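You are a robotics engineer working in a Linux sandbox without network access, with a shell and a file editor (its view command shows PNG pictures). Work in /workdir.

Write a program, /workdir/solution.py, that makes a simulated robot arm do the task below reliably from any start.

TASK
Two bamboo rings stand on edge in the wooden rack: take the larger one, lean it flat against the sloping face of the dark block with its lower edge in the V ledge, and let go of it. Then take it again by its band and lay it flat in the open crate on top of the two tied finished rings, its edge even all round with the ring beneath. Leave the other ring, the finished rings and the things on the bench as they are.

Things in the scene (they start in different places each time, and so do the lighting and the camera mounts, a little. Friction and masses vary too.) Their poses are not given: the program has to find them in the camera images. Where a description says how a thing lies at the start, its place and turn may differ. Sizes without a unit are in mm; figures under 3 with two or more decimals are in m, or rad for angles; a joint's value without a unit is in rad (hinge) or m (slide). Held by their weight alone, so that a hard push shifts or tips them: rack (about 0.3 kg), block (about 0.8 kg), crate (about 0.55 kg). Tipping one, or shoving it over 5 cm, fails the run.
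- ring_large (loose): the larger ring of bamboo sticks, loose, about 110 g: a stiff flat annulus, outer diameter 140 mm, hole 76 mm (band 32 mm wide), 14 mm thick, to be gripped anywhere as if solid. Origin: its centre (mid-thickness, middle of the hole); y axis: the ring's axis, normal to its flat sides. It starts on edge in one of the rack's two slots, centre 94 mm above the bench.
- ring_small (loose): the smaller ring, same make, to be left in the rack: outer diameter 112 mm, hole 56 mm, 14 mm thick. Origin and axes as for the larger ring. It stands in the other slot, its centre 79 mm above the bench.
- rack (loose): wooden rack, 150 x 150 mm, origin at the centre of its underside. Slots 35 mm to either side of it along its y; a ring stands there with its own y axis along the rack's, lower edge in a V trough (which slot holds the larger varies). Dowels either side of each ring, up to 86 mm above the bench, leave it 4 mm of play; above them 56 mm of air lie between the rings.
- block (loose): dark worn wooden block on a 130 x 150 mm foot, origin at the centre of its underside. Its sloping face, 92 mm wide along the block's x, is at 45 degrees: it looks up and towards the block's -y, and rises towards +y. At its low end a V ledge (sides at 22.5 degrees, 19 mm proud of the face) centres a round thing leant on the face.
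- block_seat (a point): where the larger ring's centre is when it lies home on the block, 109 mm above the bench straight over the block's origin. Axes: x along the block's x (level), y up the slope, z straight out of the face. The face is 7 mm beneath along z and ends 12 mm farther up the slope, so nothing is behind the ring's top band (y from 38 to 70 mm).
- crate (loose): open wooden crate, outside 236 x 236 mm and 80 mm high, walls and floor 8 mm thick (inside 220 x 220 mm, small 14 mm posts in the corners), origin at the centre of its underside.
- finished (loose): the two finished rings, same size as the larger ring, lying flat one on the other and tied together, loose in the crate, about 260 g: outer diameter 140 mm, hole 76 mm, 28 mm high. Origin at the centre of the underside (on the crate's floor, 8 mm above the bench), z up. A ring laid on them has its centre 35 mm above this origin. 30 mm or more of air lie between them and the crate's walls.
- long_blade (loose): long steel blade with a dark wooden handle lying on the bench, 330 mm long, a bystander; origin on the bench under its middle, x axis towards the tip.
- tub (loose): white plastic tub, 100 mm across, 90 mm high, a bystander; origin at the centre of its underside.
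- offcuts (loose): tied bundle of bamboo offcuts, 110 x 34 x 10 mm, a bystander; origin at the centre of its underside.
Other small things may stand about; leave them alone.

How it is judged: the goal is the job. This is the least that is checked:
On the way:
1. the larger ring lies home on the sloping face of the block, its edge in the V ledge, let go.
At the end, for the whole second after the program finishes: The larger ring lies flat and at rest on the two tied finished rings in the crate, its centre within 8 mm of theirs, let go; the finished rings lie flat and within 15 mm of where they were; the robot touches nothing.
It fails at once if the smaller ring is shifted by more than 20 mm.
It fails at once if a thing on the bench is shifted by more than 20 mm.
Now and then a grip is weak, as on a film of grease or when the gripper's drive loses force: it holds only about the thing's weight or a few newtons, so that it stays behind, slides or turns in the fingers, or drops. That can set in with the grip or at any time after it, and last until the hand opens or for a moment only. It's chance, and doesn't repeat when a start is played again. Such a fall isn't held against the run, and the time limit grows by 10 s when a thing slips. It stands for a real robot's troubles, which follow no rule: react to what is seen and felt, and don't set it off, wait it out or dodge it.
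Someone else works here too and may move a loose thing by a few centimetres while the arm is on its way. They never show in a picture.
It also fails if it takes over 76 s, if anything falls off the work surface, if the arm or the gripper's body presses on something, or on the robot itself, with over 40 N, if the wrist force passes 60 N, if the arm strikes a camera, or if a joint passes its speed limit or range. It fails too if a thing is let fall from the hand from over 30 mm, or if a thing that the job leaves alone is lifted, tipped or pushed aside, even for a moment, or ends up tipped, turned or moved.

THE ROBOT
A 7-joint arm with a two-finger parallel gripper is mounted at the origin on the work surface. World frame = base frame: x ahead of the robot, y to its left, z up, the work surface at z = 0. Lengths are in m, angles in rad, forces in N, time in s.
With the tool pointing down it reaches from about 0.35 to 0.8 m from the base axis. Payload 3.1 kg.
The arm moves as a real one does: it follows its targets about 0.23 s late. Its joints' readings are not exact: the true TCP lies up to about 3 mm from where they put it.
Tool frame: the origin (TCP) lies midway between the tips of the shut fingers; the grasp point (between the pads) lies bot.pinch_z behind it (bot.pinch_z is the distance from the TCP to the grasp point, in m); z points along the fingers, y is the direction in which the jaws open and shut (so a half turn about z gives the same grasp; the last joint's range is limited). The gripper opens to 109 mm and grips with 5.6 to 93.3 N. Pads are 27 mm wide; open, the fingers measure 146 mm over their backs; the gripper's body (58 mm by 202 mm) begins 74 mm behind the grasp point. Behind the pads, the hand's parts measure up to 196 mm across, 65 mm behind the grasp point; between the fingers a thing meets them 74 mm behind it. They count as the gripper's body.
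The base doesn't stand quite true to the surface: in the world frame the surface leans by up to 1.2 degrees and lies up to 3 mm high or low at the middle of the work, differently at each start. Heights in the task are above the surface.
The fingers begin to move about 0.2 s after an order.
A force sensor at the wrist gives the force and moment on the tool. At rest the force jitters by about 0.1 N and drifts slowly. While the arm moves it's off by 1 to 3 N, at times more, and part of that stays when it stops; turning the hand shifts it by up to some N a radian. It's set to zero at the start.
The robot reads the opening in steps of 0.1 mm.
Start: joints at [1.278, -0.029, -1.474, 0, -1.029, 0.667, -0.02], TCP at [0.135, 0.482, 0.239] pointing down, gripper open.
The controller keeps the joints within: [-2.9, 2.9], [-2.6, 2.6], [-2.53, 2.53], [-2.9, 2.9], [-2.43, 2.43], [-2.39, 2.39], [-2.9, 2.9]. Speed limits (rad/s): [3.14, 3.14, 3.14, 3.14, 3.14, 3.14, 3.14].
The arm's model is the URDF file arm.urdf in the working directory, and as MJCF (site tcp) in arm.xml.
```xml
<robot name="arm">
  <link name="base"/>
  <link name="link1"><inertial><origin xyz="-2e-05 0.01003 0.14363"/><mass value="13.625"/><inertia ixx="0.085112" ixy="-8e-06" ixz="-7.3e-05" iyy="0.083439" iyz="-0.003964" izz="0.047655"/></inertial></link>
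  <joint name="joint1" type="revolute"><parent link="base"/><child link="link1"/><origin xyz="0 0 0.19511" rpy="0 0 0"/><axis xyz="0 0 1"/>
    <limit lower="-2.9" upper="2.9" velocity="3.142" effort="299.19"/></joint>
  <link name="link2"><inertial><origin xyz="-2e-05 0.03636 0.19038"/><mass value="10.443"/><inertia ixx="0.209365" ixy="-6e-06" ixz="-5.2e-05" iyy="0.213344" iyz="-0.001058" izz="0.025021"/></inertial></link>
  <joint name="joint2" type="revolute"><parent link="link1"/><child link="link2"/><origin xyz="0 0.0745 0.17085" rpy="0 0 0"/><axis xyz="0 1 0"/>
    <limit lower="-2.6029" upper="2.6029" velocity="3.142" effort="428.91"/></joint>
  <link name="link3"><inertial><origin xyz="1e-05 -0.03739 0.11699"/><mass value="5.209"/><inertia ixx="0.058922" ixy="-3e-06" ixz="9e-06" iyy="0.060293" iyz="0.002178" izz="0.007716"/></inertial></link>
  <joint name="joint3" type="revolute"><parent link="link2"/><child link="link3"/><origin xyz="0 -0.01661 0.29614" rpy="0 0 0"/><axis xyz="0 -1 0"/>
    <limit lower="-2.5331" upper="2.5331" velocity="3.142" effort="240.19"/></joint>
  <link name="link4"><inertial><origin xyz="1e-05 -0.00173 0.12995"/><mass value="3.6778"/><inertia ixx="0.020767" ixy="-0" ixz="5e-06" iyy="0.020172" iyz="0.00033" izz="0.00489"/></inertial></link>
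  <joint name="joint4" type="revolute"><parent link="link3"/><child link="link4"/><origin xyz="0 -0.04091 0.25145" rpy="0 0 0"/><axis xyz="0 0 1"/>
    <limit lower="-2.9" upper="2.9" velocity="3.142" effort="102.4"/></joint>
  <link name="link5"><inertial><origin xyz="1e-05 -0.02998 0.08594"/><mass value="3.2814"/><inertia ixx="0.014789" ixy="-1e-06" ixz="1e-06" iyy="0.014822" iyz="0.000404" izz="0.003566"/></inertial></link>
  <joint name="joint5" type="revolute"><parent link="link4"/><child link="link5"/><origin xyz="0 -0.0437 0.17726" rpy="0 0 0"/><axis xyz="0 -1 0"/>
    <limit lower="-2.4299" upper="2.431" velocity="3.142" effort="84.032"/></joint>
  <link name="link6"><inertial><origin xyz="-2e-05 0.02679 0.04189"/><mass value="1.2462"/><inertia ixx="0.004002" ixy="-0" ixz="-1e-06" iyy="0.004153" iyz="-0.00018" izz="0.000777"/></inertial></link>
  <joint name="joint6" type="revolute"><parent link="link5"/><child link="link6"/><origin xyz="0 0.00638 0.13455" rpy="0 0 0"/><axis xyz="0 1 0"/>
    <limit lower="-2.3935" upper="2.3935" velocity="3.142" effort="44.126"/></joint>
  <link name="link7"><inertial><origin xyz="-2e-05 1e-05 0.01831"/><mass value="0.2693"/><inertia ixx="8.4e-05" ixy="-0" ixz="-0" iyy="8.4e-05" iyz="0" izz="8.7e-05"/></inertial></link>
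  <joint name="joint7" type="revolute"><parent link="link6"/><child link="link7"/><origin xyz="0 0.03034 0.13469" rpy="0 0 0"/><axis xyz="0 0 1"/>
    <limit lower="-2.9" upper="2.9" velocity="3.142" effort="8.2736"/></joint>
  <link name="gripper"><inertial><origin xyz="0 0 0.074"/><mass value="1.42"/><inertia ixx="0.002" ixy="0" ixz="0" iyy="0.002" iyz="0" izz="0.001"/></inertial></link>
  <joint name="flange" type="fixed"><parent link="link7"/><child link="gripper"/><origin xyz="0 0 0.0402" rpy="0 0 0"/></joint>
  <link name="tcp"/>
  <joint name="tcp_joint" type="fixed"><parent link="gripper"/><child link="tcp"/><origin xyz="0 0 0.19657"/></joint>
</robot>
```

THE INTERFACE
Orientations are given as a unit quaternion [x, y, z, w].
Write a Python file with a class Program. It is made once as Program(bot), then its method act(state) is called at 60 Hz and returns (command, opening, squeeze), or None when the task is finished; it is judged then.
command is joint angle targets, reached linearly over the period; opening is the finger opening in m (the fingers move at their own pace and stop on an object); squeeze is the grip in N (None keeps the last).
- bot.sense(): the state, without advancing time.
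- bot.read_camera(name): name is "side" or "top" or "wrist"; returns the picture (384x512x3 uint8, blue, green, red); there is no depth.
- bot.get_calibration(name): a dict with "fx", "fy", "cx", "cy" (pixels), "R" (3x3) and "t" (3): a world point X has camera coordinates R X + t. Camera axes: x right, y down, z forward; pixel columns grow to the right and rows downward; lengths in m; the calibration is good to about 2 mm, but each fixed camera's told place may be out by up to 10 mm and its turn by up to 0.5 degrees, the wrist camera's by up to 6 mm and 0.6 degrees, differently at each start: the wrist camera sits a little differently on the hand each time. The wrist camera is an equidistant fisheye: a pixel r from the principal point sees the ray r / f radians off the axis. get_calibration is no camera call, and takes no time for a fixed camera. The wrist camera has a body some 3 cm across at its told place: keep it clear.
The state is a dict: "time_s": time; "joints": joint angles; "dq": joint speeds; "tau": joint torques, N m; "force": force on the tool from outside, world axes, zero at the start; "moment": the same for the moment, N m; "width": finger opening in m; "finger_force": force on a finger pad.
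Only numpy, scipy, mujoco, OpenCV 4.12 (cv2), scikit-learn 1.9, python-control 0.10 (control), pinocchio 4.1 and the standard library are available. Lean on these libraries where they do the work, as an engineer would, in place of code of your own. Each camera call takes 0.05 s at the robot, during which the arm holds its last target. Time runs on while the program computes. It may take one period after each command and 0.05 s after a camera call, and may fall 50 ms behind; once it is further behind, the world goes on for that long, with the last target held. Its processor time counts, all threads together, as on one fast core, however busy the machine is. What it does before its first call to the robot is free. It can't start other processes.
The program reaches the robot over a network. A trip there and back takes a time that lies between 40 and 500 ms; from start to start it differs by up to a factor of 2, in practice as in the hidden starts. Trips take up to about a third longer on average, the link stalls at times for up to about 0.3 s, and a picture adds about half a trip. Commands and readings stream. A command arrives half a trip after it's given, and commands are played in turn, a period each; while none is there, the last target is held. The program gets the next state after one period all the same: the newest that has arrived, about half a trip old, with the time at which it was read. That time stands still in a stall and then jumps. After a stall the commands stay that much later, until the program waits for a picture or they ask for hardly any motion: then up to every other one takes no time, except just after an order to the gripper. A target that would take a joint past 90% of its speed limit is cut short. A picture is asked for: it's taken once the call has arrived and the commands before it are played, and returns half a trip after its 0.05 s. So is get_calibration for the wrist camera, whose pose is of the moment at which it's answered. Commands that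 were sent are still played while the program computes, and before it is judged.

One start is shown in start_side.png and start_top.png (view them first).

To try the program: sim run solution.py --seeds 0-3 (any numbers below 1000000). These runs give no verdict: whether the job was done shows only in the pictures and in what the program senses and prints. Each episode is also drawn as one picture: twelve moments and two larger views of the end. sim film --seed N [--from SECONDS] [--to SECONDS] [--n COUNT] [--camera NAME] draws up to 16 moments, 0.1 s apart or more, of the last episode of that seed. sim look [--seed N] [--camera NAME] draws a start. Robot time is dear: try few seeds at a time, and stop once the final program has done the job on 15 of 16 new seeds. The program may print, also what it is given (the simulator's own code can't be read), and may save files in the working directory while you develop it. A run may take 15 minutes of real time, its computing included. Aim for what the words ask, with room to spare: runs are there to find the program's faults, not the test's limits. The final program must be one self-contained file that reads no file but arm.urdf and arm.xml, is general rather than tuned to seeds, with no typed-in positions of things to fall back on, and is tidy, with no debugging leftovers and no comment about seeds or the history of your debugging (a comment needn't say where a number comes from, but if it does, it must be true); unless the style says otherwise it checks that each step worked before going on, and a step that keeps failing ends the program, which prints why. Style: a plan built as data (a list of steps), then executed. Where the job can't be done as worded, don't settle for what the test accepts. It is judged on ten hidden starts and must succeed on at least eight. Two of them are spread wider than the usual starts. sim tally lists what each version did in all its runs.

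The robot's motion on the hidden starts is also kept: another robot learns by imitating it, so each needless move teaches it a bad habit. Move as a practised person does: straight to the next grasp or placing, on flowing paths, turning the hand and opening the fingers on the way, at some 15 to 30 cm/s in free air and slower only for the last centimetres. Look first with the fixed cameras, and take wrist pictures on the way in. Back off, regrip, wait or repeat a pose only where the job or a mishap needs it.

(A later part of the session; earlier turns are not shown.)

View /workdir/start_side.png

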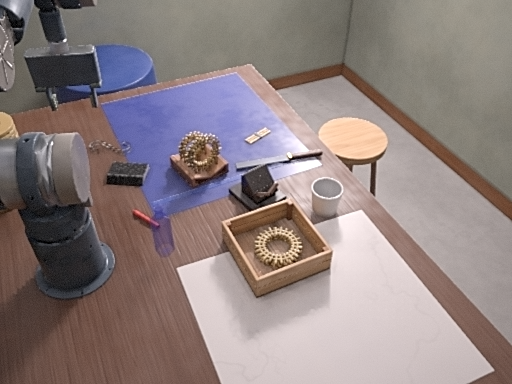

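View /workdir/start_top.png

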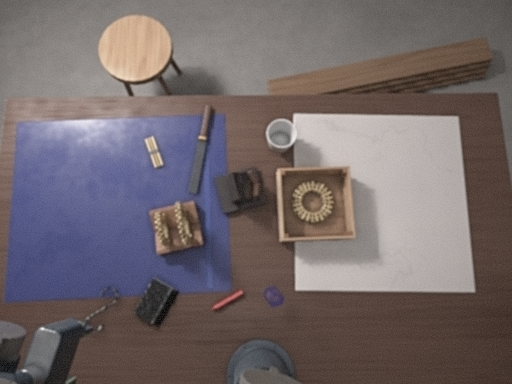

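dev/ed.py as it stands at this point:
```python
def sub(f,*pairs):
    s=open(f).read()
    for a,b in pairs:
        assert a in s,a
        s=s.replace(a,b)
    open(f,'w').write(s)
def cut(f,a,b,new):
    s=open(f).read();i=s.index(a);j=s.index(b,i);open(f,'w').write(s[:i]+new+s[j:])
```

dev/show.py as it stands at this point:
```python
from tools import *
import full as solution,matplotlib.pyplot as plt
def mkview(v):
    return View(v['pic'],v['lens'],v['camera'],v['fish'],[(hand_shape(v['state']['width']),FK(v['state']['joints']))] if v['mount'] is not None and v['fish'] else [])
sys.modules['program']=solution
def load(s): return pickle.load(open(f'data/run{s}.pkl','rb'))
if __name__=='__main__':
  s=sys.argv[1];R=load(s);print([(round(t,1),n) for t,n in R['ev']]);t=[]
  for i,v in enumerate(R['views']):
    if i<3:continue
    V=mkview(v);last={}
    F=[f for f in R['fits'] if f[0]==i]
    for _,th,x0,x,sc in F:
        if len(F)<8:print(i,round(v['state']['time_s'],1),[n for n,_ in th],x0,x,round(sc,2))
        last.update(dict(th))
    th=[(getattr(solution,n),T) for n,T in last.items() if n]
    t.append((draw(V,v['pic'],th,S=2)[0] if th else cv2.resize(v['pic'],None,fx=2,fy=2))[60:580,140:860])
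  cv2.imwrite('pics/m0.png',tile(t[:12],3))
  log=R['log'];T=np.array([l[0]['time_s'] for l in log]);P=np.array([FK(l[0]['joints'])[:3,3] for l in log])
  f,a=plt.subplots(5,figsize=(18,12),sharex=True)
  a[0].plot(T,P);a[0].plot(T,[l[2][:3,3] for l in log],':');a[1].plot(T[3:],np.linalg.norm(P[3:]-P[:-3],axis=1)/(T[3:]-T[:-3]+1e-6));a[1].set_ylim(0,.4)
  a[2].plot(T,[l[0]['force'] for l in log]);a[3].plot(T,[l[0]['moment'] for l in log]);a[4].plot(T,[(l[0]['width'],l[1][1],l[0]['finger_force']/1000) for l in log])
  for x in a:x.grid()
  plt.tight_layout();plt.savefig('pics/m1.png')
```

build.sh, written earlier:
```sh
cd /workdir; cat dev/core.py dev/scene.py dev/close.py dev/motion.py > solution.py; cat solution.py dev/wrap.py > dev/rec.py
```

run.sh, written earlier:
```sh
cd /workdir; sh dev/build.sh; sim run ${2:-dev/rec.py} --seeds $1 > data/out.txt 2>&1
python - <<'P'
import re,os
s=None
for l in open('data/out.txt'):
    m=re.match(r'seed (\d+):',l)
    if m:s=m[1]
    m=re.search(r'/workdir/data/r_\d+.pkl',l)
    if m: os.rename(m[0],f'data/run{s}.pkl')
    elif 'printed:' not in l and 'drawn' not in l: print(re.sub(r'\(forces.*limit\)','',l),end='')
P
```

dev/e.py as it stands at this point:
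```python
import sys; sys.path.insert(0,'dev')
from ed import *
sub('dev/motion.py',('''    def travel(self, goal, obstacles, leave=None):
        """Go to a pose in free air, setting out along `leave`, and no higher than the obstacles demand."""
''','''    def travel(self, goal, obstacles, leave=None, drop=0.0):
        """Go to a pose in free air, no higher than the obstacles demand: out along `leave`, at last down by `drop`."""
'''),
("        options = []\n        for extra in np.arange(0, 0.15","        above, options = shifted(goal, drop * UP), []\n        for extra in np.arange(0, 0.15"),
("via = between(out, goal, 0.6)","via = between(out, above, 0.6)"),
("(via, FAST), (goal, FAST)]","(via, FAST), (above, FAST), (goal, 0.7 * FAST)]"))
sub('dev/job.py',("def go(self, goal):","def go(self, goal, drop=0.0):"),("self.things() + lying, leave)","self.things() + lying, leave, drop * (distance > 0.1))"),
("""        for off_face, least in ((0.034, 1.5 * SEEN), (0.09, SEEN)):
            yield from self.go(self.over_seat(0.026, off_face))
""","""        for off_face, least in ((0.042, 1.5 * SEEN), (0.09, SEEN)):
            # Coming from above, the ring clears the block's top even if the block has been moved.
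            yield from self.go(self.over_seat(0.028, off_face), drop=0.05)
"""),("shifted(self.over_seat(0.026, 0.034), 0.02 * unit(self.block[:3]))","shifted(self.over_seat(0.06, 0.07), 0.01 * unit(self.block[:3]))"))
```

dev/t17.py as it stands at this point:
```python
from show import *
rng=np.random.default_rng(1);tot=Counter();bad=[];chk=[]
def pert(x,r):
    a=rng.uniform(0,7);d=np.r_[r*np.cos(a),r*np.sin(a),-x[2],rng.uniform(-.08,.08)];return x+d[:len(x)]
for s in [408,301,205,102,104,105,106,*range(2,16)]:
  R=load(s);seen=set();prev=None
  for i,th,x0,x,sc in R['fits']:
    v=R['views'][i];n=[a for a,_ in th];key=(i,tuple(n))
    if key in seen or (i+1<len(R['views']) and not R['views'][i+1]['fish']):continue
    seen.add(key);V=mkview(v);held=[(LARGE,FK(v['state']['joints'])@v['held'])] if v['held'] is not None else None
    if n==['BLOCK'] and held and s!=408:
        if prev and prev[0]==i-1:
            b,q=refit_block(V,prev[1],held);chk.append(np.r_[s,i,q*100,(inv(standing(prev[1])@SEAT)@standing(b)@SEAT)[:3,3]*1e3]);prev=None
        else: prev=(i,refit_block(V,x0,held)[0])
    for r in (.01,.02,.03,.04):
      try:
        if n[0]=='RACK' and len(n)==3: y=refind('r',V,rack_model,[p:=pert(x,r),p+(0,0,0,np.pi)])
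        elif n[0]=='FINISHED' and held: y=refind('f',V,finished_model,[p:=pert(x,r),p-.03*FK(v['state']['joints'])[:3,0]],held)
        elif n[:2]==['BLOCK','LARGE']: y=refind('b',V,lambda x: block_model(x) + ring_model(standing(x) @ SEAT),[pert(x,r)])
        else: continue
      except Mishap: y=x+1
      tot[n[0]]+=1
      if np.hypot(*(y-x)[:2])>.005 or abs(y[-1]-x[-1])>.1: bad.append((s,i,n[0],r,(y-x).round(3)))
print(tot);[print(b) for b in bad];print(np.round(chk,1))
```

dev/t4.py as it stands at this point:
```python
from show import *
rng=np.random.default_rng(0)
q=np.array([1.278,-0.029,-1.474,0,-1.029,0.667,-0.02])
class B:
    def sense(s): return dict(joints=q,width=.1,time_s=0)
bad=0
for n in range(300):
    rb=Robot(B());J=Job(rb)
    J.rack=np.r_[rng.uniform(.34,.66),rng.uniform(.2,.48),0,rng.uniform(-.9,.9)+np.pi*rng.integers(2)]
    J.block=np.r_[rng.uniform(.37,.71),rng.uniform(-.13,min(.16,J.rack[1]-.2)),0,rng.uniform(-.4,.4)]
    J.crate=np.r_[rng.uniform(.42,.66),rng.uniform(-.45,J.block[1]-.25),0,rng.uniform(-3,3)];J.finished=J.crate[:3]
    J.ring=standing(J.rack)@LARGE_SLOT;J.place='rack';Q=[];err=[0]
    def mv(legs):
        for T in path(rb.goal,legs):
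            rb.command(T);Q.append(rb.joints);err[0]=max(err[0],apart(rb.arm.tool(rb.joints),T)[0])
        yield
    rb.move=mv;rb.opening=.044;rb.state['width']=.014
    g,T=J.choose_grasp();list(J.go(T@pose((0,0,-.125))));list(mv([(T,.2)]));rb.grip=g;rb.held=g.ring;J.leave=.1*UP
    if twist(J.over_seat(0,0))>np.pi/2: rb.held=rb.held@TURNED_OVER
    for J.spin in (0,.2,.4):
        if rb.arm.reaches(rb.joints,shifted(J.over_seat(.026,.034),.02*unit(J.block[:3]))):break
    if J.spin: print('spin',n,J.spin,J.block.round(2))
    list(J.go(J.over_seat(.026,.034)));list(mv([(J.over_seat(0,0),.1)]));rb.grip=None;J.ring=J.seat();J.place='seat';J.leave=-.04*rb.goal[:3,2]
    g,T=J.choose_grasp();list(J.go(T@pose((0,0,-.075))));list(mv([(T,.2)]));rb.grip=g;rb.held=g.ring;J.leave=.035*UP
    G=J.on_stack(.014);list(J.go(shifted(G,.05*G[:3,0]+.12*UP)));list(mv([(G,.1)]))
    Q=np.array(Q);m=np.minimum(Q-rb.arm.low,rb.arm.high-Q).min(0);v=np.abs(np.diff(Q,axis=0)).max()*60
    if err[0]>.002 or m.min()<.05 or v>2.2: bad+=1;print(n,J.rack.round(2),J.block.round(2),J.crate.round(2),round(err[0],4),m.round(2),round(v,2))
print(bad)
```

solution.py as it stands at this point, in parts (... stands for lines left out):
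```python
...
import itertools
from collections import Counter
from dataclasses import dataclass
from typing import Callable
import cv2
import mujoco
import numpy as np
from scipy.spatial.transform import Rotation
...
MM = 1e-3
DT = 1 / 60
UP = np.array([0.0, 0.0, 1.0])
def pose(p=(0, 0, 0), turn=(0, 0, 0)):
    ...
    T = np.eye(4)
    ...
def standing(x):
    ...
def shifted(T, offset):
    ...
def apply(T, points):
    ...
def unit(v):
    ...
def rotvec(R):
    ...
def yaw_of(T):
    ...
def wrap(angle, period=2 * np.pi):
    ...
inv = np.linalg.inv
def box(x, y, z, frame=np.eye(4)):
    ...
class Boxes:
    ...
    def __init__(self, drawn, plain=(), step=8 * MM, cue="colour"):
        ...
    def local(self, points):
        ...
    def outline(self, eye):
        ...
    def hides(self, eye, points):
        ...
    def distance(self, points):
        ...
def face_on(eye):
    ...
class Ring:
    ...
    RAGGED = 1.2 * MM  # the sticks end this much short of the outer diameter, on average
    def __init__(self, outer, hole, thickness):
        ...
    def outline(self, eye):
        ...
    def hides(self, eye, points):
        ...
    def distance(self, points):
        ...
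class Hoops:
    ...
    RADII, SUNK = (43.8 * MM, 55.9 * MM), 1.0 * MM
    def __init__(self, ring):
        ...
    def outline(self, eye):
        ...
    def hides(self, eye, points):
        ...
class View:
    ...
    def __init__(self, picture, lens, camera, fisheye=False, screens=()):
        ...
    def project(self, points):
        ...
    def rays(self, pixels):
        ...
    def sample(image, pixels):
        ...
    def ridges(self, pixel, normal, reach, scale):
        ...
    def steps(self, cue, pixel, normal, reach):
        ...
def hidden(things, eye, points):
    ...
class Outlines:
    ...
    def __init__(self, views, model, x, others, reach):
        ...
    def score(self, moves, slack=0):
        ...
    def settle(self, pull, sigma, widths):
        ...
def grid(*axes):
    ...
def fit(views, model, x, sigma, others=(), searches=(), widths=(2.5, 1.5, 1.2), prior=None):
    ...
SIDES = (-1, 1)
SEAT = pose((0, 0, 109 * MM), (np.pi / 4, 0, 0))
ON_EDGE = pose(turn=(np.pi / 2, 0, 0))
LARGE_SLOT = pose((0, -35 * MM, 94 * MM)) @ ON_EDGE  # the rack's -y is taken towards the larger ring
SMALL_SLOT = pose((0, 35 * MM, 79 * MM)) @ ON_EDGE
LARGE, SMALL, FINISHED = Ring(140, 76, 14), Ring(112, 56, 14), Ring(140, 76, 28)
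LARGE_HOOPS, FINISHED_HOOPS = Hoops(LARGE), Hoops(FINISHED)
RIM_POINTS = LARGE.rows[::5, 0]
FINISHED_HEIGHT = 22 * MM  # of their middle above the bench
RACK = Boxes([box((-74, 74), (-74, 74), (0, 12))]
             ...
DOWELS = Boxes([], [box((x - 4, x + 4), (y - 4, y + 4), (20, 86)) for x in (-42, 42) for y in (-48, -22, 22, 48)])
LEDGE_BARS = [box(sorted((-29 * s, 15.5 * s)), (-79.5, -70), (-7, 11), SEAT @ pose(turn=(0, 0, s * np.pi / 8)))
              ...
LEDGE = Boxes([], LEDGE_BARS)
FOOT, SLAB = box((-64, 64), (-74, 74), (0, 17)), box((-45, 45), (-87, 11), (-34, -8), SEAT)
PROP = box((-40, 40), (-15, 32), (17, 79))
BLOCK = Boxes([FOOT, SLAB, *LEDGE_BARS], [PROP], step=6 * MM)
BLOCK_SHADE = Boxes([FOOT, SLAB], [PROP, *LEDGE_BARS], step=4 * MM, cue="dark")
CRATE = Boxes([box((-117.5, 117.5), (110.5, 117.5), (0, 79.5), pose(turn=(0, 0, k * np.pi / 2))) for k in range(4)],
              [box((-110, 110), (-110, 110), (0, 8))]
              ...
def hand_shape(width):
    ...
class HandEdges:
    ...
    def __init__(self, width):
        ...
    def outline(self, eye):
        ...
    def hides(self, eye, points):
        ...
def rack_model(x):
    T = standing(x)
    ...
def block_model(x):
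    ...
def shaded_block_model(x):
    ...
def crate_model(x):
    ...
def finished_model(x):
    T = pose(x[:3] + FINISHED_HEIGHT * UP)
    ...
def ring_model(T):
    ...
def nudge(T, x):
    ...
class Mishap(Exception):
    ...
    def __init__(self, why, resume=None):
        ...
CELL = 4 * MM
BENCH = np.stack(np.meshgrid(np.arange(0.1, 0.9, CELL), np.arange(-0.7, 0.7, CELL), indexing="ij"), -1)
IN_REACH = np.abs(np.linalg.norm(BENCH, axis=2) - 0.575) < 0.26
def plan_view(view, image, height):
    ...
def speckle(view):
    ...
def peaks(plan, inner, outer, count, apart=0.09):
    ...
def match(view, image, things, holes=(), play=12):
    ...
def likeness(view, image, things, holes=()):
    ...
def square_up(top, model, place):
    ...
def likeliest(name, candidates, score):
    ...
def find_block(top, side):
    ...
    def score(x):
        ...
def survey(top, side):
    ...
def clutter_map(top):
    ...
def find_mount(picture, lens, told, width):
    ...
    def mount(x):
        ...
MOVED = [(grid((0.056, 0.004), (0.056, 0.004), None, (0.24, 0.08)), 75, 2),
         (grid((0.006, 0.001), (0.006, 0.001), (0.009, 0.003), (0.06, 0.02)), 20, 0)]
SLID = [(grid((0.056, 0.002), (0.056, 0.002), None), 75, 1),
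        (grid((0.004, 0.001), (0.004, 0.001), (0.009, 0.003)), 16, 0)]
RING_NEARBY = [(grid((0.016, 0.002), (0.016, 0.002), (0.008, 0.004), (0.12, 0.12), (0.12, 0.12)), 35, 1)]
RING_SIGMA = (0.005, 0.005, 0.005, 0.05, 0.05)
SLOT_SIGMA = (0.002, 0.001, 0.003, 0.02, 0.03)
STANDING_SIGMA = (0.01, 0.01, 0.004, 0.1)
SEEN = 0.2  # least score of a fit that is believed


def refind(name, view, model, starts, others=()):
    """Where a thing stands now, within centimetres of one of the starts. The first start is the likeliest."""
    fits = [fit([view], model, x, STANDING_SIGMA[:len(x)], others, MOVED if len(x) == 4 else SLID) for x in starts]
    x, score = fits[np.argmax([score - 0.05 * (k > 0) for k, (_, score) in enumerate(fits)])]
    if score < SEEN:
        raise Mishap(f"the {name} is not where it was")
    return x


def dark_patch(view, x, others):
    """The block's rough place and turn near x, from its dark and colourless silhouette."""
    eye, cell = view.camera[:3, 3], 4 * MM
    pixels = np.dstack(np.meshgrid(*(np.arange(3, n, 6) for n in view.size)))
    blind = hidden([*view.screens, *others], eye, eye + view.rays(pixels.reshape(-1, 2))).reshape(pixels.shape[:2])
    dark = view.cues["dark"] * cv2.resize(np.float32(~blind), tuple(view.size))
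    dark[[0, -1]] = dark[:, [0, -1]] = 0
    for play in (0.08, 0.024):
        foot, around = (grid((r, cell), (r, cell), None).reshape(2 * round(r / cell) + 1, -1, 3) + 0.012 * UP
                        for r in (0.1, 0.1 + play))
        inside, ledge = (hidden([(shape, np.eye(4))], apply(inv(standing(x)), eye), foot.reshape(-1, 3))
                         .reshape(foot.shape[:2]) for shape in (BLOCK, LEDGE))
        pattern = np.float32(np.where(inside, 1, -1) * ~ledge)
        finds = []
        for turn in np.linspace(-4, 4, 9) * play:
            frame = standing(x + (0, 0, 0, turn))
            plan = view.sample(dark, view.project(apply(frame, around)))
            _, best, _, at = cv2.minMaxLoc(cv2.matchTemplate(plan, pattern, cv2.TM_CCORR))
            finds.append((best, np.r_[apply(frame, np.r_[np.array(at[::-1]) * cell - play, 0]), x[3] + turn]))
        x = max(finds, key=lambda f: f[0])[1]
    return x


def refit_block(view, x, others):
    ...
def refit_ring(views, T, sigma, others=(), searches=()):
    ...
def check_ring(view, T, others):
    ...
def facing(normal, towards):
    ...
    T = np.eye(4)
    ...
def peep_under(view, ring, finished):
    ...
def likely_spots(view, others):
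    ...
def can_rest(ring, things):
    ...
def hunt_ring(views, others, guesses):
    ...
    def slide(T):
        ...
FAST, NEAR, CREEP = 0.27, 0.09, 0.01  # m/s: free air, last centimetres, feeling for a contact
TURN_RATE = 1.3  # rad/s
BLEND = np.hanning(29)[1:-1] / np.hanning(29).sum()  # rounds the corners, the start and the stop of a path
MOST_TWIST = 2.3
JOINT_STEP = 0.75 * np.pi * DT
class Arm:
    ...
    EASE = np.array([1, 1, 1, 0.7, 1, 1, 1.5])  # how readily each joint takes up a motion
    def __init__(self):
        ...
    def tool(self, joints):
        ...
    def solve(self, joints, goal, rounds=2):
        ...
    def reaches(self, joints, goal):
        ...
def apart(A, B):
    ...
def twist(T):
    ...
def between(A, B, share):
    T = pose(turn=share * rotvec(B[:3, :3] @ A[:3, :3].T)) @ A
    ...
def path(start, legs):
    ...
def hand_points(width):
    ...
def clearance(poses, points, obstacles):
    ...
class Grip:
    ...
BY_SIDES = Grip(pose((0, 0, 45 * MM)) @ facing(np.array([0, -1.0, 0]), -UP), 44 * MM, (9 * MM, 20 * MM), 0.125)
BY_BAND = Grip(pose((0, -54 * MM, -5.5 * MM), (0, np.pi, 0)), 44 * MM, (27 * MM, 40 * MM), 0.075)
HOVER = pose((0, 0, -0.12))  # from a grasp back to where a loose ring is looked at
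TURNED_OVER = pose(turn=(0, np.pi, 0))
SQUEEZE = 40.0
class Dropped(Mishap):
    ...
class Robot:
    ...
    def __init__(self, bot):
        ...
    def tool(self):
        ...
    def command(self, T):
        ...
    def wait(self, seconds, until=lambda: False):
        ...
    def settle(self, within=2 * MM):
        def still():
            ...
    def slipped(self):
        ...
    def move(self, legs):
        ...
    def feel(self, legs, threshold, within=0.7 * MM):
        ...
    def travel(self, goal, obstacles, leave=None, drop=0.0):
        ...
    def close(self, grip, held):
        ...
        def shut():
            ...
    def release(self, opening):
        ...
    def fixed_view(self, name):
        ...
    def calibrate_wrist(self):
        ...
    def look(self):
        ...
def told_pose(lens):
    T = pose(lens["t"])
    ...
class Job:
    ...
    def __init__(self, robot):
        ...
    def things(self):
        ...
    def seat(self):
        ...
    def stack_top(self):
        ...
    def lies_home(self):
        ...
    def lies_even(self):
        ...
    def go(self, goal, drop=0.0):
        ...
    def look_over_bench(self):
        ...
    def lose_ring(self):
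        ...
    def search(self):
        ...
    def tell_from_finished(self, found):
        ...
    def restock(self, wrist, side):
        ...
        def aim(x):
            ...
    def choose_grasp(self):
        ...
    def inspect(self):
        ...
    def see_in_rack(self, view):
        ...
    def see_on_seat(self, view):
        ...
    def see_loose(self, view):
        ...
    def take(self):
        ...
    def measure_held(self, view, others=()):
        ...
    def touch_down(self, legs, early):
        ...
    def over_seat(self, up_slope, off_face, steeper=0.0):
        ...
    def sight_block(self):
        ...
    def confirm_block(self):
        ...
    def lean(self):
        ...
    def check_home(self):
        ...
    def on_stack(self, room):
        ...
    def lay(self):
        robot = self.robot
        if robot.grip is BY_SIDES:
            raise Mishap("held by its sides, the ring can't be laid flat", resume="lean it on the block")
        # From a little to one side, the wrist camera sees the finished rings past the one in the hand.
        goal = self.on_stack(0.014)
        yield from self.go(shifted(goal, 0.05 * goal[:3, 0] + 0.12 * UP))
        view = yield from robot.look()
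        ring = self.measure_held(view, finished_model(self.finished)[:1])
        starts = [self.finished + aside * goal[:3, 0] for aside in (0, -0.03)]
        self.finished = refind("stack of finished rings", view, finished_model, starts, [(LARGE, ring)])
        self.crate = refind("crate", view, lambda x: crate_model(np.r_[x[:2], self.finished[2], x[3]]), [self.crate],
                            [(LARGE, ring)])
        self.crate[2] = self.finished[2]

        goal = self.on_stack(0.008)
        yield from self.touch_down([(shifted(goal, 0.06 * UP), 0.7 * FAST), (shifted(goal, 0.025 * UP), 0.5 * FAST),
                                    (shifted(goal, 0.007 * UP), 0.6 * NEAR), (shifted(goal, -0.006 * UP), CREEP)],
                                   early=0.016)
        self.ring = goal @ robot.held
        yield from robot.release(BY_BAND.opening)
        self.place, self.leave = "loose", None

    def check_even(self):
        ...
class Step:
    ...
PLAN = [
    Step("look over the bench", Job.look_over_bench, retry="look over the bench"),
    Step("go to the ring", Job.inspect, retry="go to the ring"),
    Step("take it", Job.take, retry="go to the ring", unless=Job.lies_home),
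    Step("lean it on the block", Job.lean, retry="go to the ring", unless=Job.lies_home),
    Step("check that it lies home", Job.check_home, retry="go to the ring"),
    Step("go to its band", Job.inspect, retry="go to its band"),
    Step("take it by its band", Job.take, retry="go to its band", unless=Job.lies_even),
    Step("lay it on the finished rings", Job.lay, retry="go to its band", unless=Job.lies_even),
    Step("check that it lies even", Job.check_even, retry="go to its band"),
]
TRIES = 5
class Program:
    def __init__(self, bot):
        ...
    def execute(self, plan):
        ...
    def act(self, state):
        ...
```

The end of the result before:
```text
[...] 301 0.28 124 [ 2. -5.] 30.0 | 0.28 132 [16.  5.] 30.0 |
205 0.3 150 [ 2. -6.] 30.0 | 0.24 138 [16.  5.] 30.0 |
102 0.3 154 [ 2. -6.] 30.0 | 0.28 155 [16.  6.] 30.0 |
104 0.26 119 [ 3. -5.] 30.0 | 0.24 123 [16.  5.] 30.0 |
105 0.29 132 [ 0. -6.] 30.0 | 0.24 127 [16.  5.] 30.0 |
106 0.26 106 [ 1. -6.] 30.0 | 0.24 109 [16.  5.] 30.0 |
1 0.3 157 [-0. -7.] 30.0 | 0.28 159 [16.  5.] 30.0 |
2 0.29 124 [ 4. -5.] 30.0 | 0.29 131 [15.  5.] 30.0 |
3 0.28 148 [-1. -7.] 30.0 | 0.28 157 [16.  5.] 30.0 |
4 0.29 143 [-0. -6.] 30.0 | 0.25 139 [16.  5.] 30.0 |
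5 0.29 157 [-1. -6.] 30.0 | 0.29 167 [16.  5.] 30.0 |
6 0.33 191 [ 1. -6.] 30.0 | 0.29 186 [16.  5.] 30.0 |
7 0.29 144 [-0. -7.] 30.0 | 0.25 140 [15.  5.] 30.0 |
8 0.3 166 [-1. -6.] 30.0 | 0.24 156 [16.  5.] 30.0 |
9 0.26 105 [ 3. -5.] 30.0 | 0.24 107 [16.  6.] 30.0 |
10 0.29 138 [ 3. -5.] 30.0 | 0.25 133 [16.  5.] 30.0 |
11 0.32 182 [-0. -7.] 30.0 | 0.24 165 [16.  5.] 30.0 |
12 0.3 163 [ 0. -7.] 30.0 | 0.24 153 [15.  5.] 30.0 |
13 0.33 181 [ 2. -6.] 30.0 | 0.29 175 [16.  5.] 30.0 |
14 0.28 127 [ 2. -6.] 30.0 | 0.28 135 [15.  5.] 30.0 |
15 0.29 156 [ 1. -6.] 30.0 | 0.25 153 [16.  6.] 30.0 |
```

```bash
cd /workdir; cat > dev/e.py <<'E'
import sys; sys.path.insert(0,'dev')
from ed import *
cut('dev/close.py',"def refind(","def dark_patch(",'''def refind(name, view, model, starts, others=()):
    """Where a thing stands now: near one of the starts, the first being the likeliest, or else farther around."""
    size = len(starts[0])
    around = [starts[0] + 0.05 * np.array([np.cos(a), np.sin(a), 0, 0])[:size] for a in np.arange(6) * np.pi / 3]
    for places, least in ((starts, SEEN), (around, 1.5 * SEEN)):
        fits = [fit([view], model, x, STANDING_SIGMA[:size], others, MOVED if size == 4 else SLID) for x in places]
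        x, score = fits[np.argmax([score - 0.05 * (k > 0) for k, (_, score) in enumerate(fits)])]
        if score > least:
            return x
    raise Mishap(f"the {name} is not where it was")


''')
sub('dev/job.py',("""        starts = [self.finished + aside * goal[:3, 0] for aside in (0, -0.03)]
        self.finished = refind("stack of finished rings", view, finished_model, starts, [(LARGE, ring)])
""","""        self.finished = refind("stack of finished rings", view, finished_model, [self.finished], [(LARGE, ring)])
"""))
sub('dev/t17.py',("[p:=pert(x,r),p-.03*FK(v['state']['joints'])[:3,0]],held)","[pert(x,r)],held)"),("(.01,.02,.03,.04)","(.015,.03,.045)"))
E
python dev/e.py; sh dev/build.sh; awk 'length>120{print FILENAME": "FNR}' solution.py; python dev/t17.py | grep -v '^ *\['; sh dev/run.sh 705; python dev/show.py 705 >/dev/null; sim tally | tail -2
```

View /workdir/pics/m1.png

```text
Counter({'BLOCK': 75, 'RACK': 72, 'FINISHED': 63})
(301, 9, 'BLOCK', 0.045, array([-0.011,  0.005, -0.009, -0.212]))
(7, 6, 'BLOCK', 0.045, array([-0.004,  0.009, -0.009,  0.068]))
(12, 10, 'FINISHED', 0.045, array([-0.012, -0.003, -0.001]))
seed 705: ran (23.84 s, 1.27 s of it while the program computed)
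  peaks : {'wrist_N': 8.33, 'joint_speed': 0.4}; upsets: ['block was moved 32 mm at 7.8 s']
    touch 0.0 [ 0.7 -1.9  1.7]
    confirm 0.47 -0.0 0.7
    seat [-0.1  0.  -0.8]
    laid [ 0.1 -0.1 -0.2]
    peep []
    Done: the ring lies flat, 1.4 mm from the centre of the finished rings.
1 run
version 25, dev/rec.py: 1 runs, on seeds 705; peak wrist force 8 N, highest fall 0 mm, largest shift of a thing to be left alone 1 mm
The program as it stands hasn't run.
```

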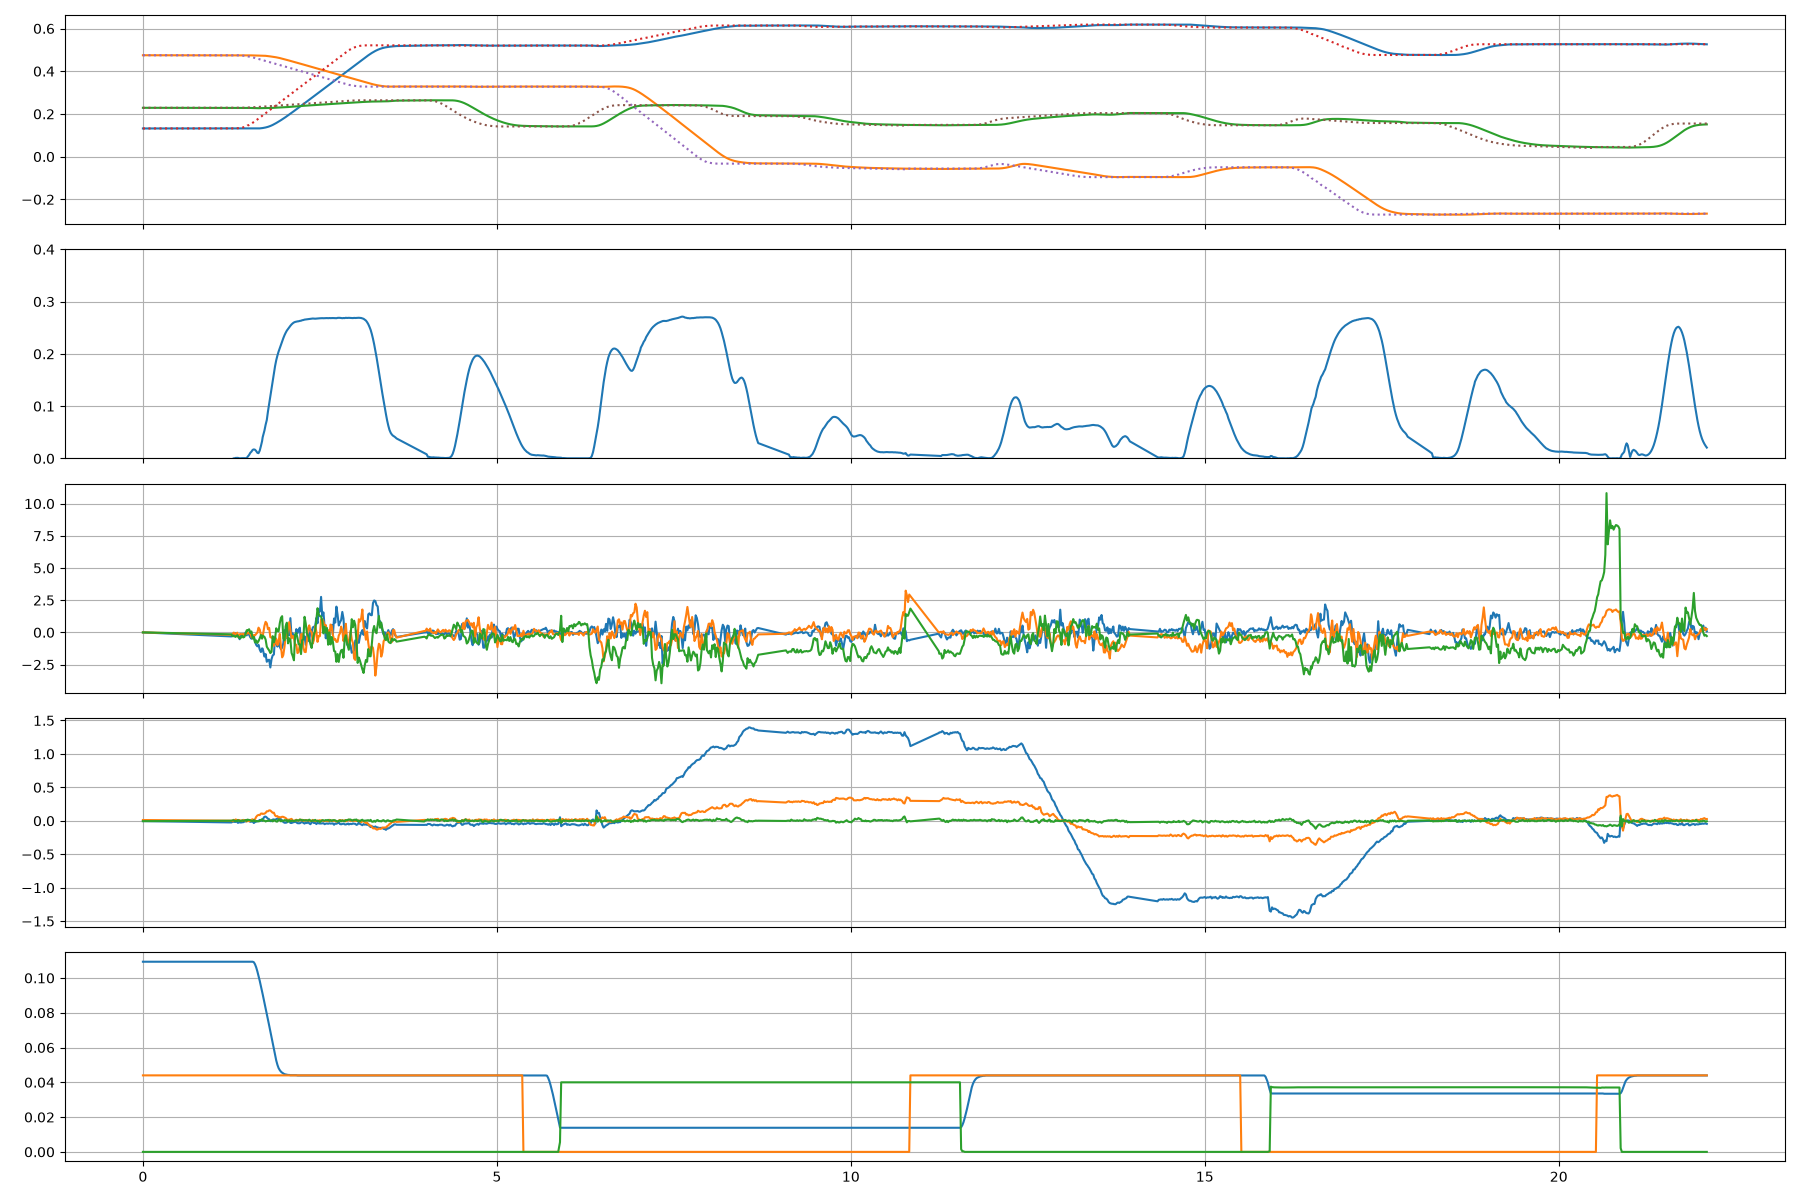

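```bash
cd /workdir; sed -i 's/shifted(J.over_seat(.026,.034),.02\*unit/shifted(J.over_seat(.06,.07),.01*unit/; s/J.go(J.over_seat(.026,.034))/J.go(J.over_seat(.028,.042),.05)/' dev/t4.py; python dev/t4.py; md5sum solution.py
```

```text
spin 20 0.2 [ 0.7   0.03  0.   -0.39]
spin 41 0.2 [ 0.68  0.11  0.   -0.26]
spin 78 0.2 [ 0.71  0.11  0.   -0.3 ]
spin 160 0.2 [ 0.7  0.1  0.  -0.4]
209 [ 0.43  0.35  0.   -0.68] [ 0.62  0.13  0.   -0.36] [ 0.61 -0.38  0.   -0.98] 0.0 [1.59 1.23 0.86 2.04 1.34 0.55 1.55] 2.22
229 [0.64 0.31 0.   0.14] [ 0.69 -0.12  0.    0.38] [ 0.53 -0.38  0.   -1.99] 0.0195 [1.59 1.1  0.75 2.05 1.37 0.16 1.82] 2.36
2
7c3630644cdf2eefbd535ac8680791bc  solution.py
```

```bash
cd /workdir; sim run solution.py --seeds 800-803 | sed 's/(forces.*limit)//' | grep -v printed:
```

```text
seed 800: ran (21.58 s, 1.23 s of it while the program computed)
  peaks : {'wrist_N': 4.17, 'joint_speed': 0.44}; upsets: ['block was moved 15 mm at 4.4 s']
    Done: the ring lies flat, 0.5 mm from the centre of the finished rings.
seed 801: ran (22.17 s, 1.23 s of it while the program computed)
  peaks : {'wrist_N': 4.61, 'joint_speed': 0.43}
    Done: the ring lies flat, 0.5 mm from the centre of the finished rings.
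seed 802: ran (24.53 s, 1.21 s of it while the program computed)
  peaks : {'wrist_N': 23.3, 'joint_speed': 0.4}
    Done: the ring lies flat, 0.8 mm from the centre of the finished rings.
seed 803: ran (22.95 s, 1.18 s of it while the program computed)
  peaks : {'wrist_N': 4.86, 'joint_speed': 0.41}; upsets: ['block was moved 28 mm at 8.2 s']
    Done: the ring lies flat, 0.6 mm from the centre of the finished rings.
seed 800 drawn, picture: /workdir/pics/film_109_800.png
seed 801 drawn, picture: /workdir/pics/film_109_801.png
seed 802 drawn, picture: /workdir/pics/film_109_802.png
seed 803 drawn, picture: /workdir/pics/film_109_803.png
4 run
```

```bash
cd /workdir; sim run solution.py --seeds 804-807 | sed 's/(forces.*limit)//' | grep -v printed:
```

```text
seed 804: ran (23.95 s, 1.25 s of it while the program computed)
  peaks : {'wrist_N': 15.56, 'joint_speed': 0.43}; upsets: ['block was moved 20 mm at 8.0 s']
    Done: the ring lies flat, 0.7 mm from the centre of the finished rings.
seed 805: ran (21.89 s, 1.2 s of it while the program computed)
  peaks : {'wrist_N': 5.22, 'joint_speed': 0.45}
    Done: the ring lies flat, 0.7 mm from the centre of the finished rings.
seed 806: ran (23.99 s, 1.2 s of it while the program computed)
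  peaks : {'wrist_N': 12.31, 'joint_speed': 0.41}
    Done: the ring lies flat, 0.5 mm from the centre of the finished rings.
seed 807: ran (27.42 s, 1.29 s of it while the program computed)
  peaks : {'wrist_N': 4.02, 'joint_speed': 0.45}; upsets: ['block was moved 32 mm at 7.9 s']
    15.9 s, lay it on the finished rings: the ring slipped from the fingers.
    Done: the ring lies flat, 0.9 mm from the centre of the finished rings.
seed 804 drawn, picture: /workdir/pics/film_113_804.png
seed 805 drawn, picture: /workdir/pics/film_113_805.png
seed 806 drawn, picture: /workdir/pics/film_113_806.png
seed 807 drawn, picture: /workdir/pics/film_113_807.png
4 run
```

```bash
cd /workdir; sim run solution.py --seeds 808-811 | sed 's/(forces.*limit)//' | grep -v printed:
```

```text
seed 808: ran (23.82 s, 1.12 s of it while the program computed)
  peaks : {'wrist_N': 7.5, 'joint_speed': 0.4}; upsets: ['block was moved 28 mm at 8.1 s']
    Done: the ring lies flat, 0.8 mm from the centre of the finished rings.
seed 809: ran (23.73 s, 1.19 s of it while the program computed)
  peaks : {'wrist_N': 5.4, 'joint_speed': 0.5}
    Done: the ring lies flat, 0.2 mm from the centre of the finished rings.
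seed 810: ran (25.62 s, 1.36 s of it while the program computed)
  peaks : {'wrist_N': 12.92, 'joint_speed': 0.4}
    6.4 s, lean it on the block: the ring slipped from the fingers.
    Done: the ring lies flat, 0.5 mm from the centre of the finished rings.
seed 811: ran (5.86 s, 1.24 s of it while the program computed)
  peaks : {'wrist_N': 0.63, 'joint_speed': 0.0}
    0.4 s, look over the bench: the rack is not to be seen.
    1.3 s, look over the bench: the rack is not to be seen.
    2.3 s, look over the bench: the rack is not to be seen.
    3.2 s, look over the bench: the rack is not to be seen.
    4.1 s, look over the bench: the rack is not to be seen.
    Giving up: 'look over the bench' has failed 5 times.
seed 808 drawn, picture: /workdir/pics/film_117_808.png
seed 809 drawn, picture: /workdir/pics/film_117_809.png
seed 810 drawn, picture: /workdir/pics/film_117_810.png
4 run
```

```bash
cd /workdir; sh dev/run.sh 811 | tail -3; cat > dev/t19.py <<'E'
from show import *
R=load(811);top,side=[mkview(v) for v in R['views'][:2]]
bamboo = top.cues["bamboo"]
places = [np.r_[p, 0] for p in peaks(plan_view(top, bamboo, 0.036), LARGE.inner, LARGE.outer, 2)]
print(places,[likeness(top, bamboo, finished_model(x)) for x in places])
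finished = likeliest("s", places, lambda x: likeness(top, bamboo, finished_model(x)));crate = square_up(top, crate_model, finished[:2])[0]
plan = plan_view(top, speckle(top) * (bamboo > 0), 0.1) * (np.linalg.norm(BENCH - crate[:2], axis=2) > 0.19)
sticks, wood = speckle(side), side.cues["colour"][..., 1:].sum(2)
P=peaks(plan, 0, 0.07, 4);print(P);o=None
for p in P:
  for x in square_up(top, rack_model, p):
    print(x,np.round([likeness(top, bamboo, rack_model(x)[1:]),likeness(side, sticks, rack_model(x)[1:]),likeness(side, wood, rack_model(x))],2))
  o=draw(top,R['views'][0]['pic'],rack_model(x),S=2,o=o)[0]
g=lambda a:cv2.resize(cv2.cvtColor(cv2.normalize(a,None,0,255,cv2.NORM_MINMAX).astype(np.uint8),cv2.COLOR_GRAY2BGR),(1024,768))
cv2.imwrite('pics/m0.png',tile([o,cv2.resize(R['views'][1]['pic'],None,fx=2,fy=2),g(bamboo),g(speckle(top)*(bamboo>0))],2))
E
python dev/t19.py
```

View /workdir/pics/m0.png

```text
    4.2 s, look over the bench: the rack is not to be seen.
    Giving up: 'look over the bench' has failed 5 times.
1 run
[array([0.48 , 0.396, 0.   ]), array([ 0.6  , -0.368,  0.   ])] [0.6970265507698059, 0.6581788659095764]
[array([ 0.588, -0.352]), array([ 0.668, -0.308]), array([0.224, 0.276]), array([ 0.552, -0.268])]
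[ 0.5966 -0.3318 -0.     -0.6006] [0.45 0.36 0.54]
[ 0.5966 -0.3318 -0.      0.9702] [0.54 0.19 0.58]
[ 0.5966 -0.3318 -0.      2.541 ] [0.45 0.18 0.46]
[ 0.5966 -0.3318 -0.      4.1117] [0.56 0.17 0.59]
[ 0.6404 -0.2715 -0.      0.9575] [0.38 0.03 0.57]
[ 0.6404 -0.2715 -0.      2.5283] [0.37 0.07 0.44]
[ 0.6404 -0.2715 -0.      4.0991] [0.44 0.04 0.6 ]
[ 0.6404 -0.2715 -0.      5.6699] [ 0.28 -0.    0.54]
[ 0.2116  0.288  -0.     -1.9729] [0.61 0.38 0.4 ]
[ 0.2116  0.288  -0.     -0.4021] [0.55 0.43 0.39]
[ 0.2116  0.288  -0.      1.1687] [0.67 0.36 0.35]
[ 0.2116  0.288  -0.      2.7395] [0.51 0.41 0.42]
[ 0.5723 -0.3139  0.     -0.6159] [0.45 0.14 0.54]
[ 0.5723 -0.3139  0.      0.9549] [0.54 0.23 0.58]
[ 0.5723 -0.3139  0.      2.5257] [0.45 0.18 0.46]
[ 0.5723 -0.3139  0.      4.0965] [0.55 0.44 0.6 ]
```

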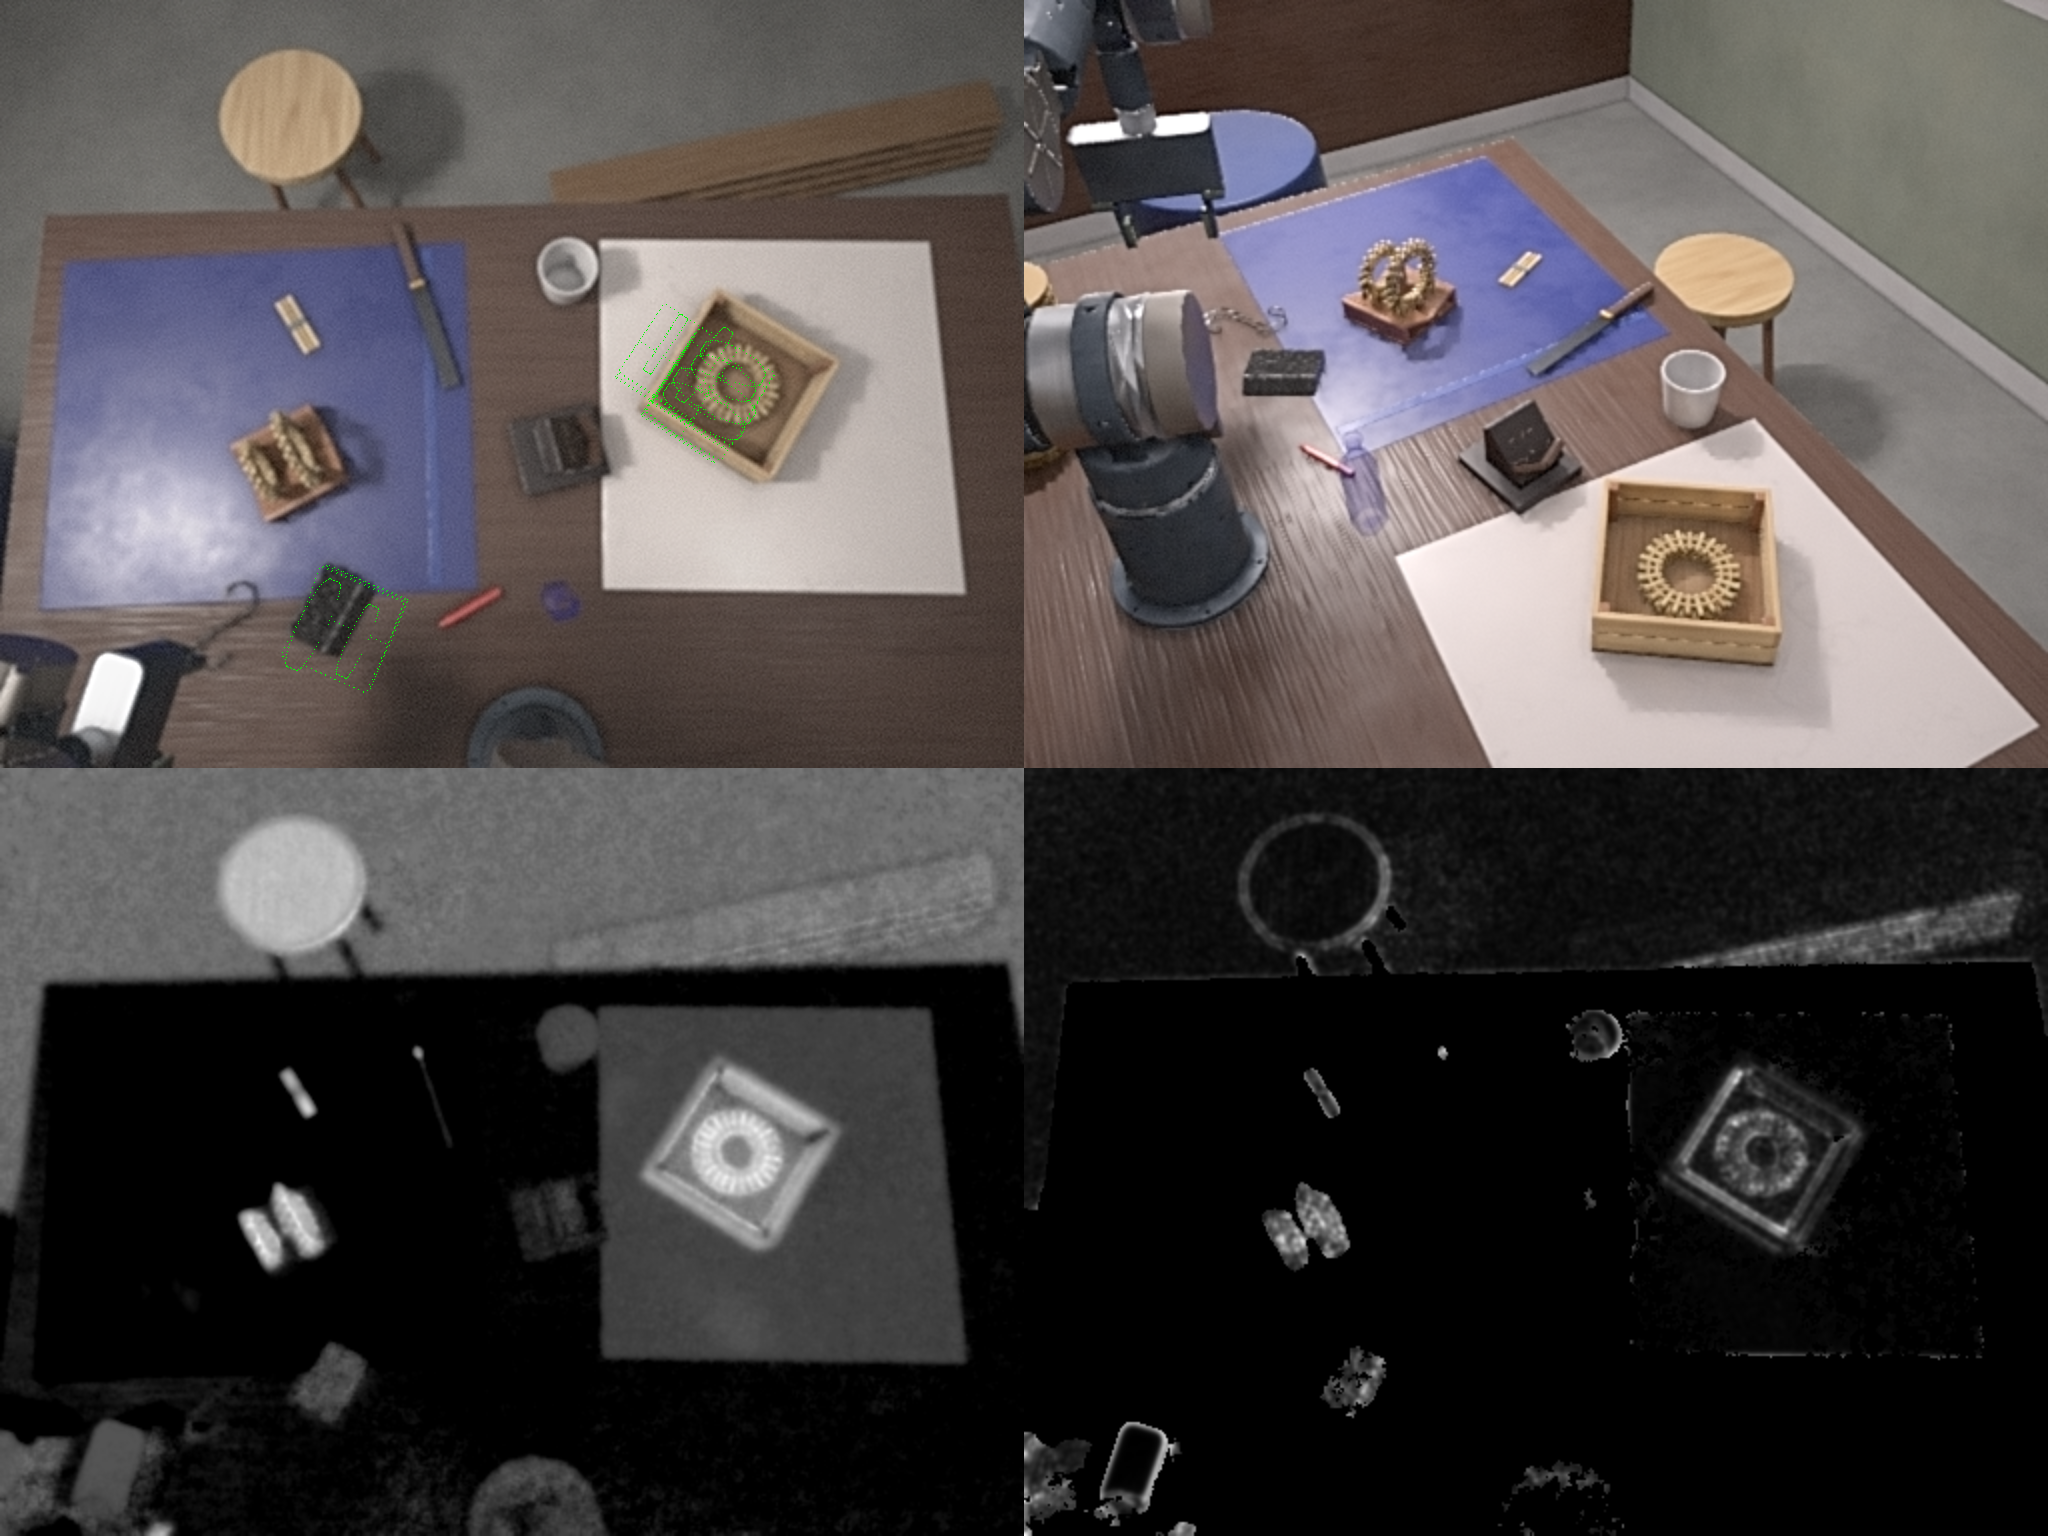

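```bash
cd /workdir; cat dev/grab.py; ls data | tr '\n' ' '
```

```text
import numpy as np, pickle, time, os
class Program:
    def __init__(s, bot):
        d={}
        d['s0']=bot.sense()
        for n in ('top','side','wrist'):
            d[n]=bot.read_camera(n); d[n+'_cal']=bot.get_calibration(n)
        pickle.dump(d,open('/workdir/data/g_%d.pkl'%time.time_ns(),'wb'))
        print(round(d['top_cal']['t'][0],5),bot.sense()['time_s'])
    def act(s,st): return None
hand.pkl log.txt out.txt run0.pkl run1.pkl run10.pkl run102.pkl run104.pkl run105.pkl run106.pkl run11.pkl run12.pkl run13.pkl run14.pkl run15.pkl run2.pkl run205.pkl run3.pkl run301.pkl run4.pkl run408.pkl run5.pkl run500.pkl run501.pkl run6.pkl run606.pkl run7.pkl run705.pkl run8.pkl run811.pkl run9.pkl s0.pkl s1.pkl s10.pkl s11.pkl s12.pkl s13.pkl s14.pkl s15.pkl s2.pkl s3.pkl s4.pkl s5.pkl s6.pkl s7.pkl s8.pkl s9.pkl show10.txt show11.txt show14.txt show15.txt survey0.pkl
```

```bash
cd /workdir; sim run dev/grab.py --seeds 900-923 | grep -c ran; cat > dev/t20.py <<'E'
from show import *
import glob
def starts():
    for f in sorted(glob.glob('data/s[0-9]*.pkl')+glob.glob('data/g_*.pkl')):
        d=pickle.load(open(f,'rb'));yield f[5:-4][-6:],[View(d[n],d[n+'_cal'],cam(d[n+'_cal'])) for n in('top','side')],d['top']
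    for f in glob.glob('data/run???.pkl'):
        R=load(f[8:11]);yield f[8:11],[mkview(v) for v in R['views'][:2]],R['views'][0]['pic']
if __name__=='__main__':
  rows=[]
  for n,(top,side),_ in starts():
    bamboo = top.cues["bamboo"];P=[np.r_[p, 0] for p in peaks(plan_view(top, bamboo, 0.036), LARGE.inner, LARGE.outer, 3)];r=[]
    for x in P:
        c=square_up(top,crate_model,x[:2])[0]
        r.append([x[1],likeness(top, bamboo, finished_model(x)),likeness(side, speckle(side), finished_model(x)[:1],[]),Outlines([top],crate_model,c,(),10).score(np.zeros((1,4)),1)[0],likeness(side,side.cues['bamboo'],finished_model(x)[:1]),np.hypot(*(c-np.r_[x,0])[:2])])
    r=np.array(r);k=np.argmax(r[:,1]+r[:,3]);o=np.delete(r,k,0);rows.append(np.r_[k,r[k],o[:,1:5].max(0),(r[k,1]+r[k,3])/2,(o[:,1]+o[:,3]).max()/2])
  rows=np.array(rows);print(len(rows));print(np.percentile(rows,(0,10,50,90,100),axis=0).round(2))
E
python dev/t20.py
```

```text
24
52
[[ 0.   -0.4   0.66  0.48  0.34  0.51  0.    0.25  0.23  0.19  0.21  0.54  0.24]
 [ 0.   -0.38  0.78  0.56  0.36  0.59  0.    0.58  0.48  0.2   0.44  0.58  0.4 ]
 [ 0.   -0.3   0.88  0.69  0.41  0.79  0.01  0.68  0.6   0.25  0.71  0.65  0.45]
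 [ 0.   -0.22  0.93  0.78  0.47  0.87  0.01  0.74  0.68  0.38  0.78  0.68  0.5 ]
 [ 1.   -0.18  0.95  0.8   0.52  0.9   0.02  0.75  0.75  0.44  0.81  0.7   0.58]]
```

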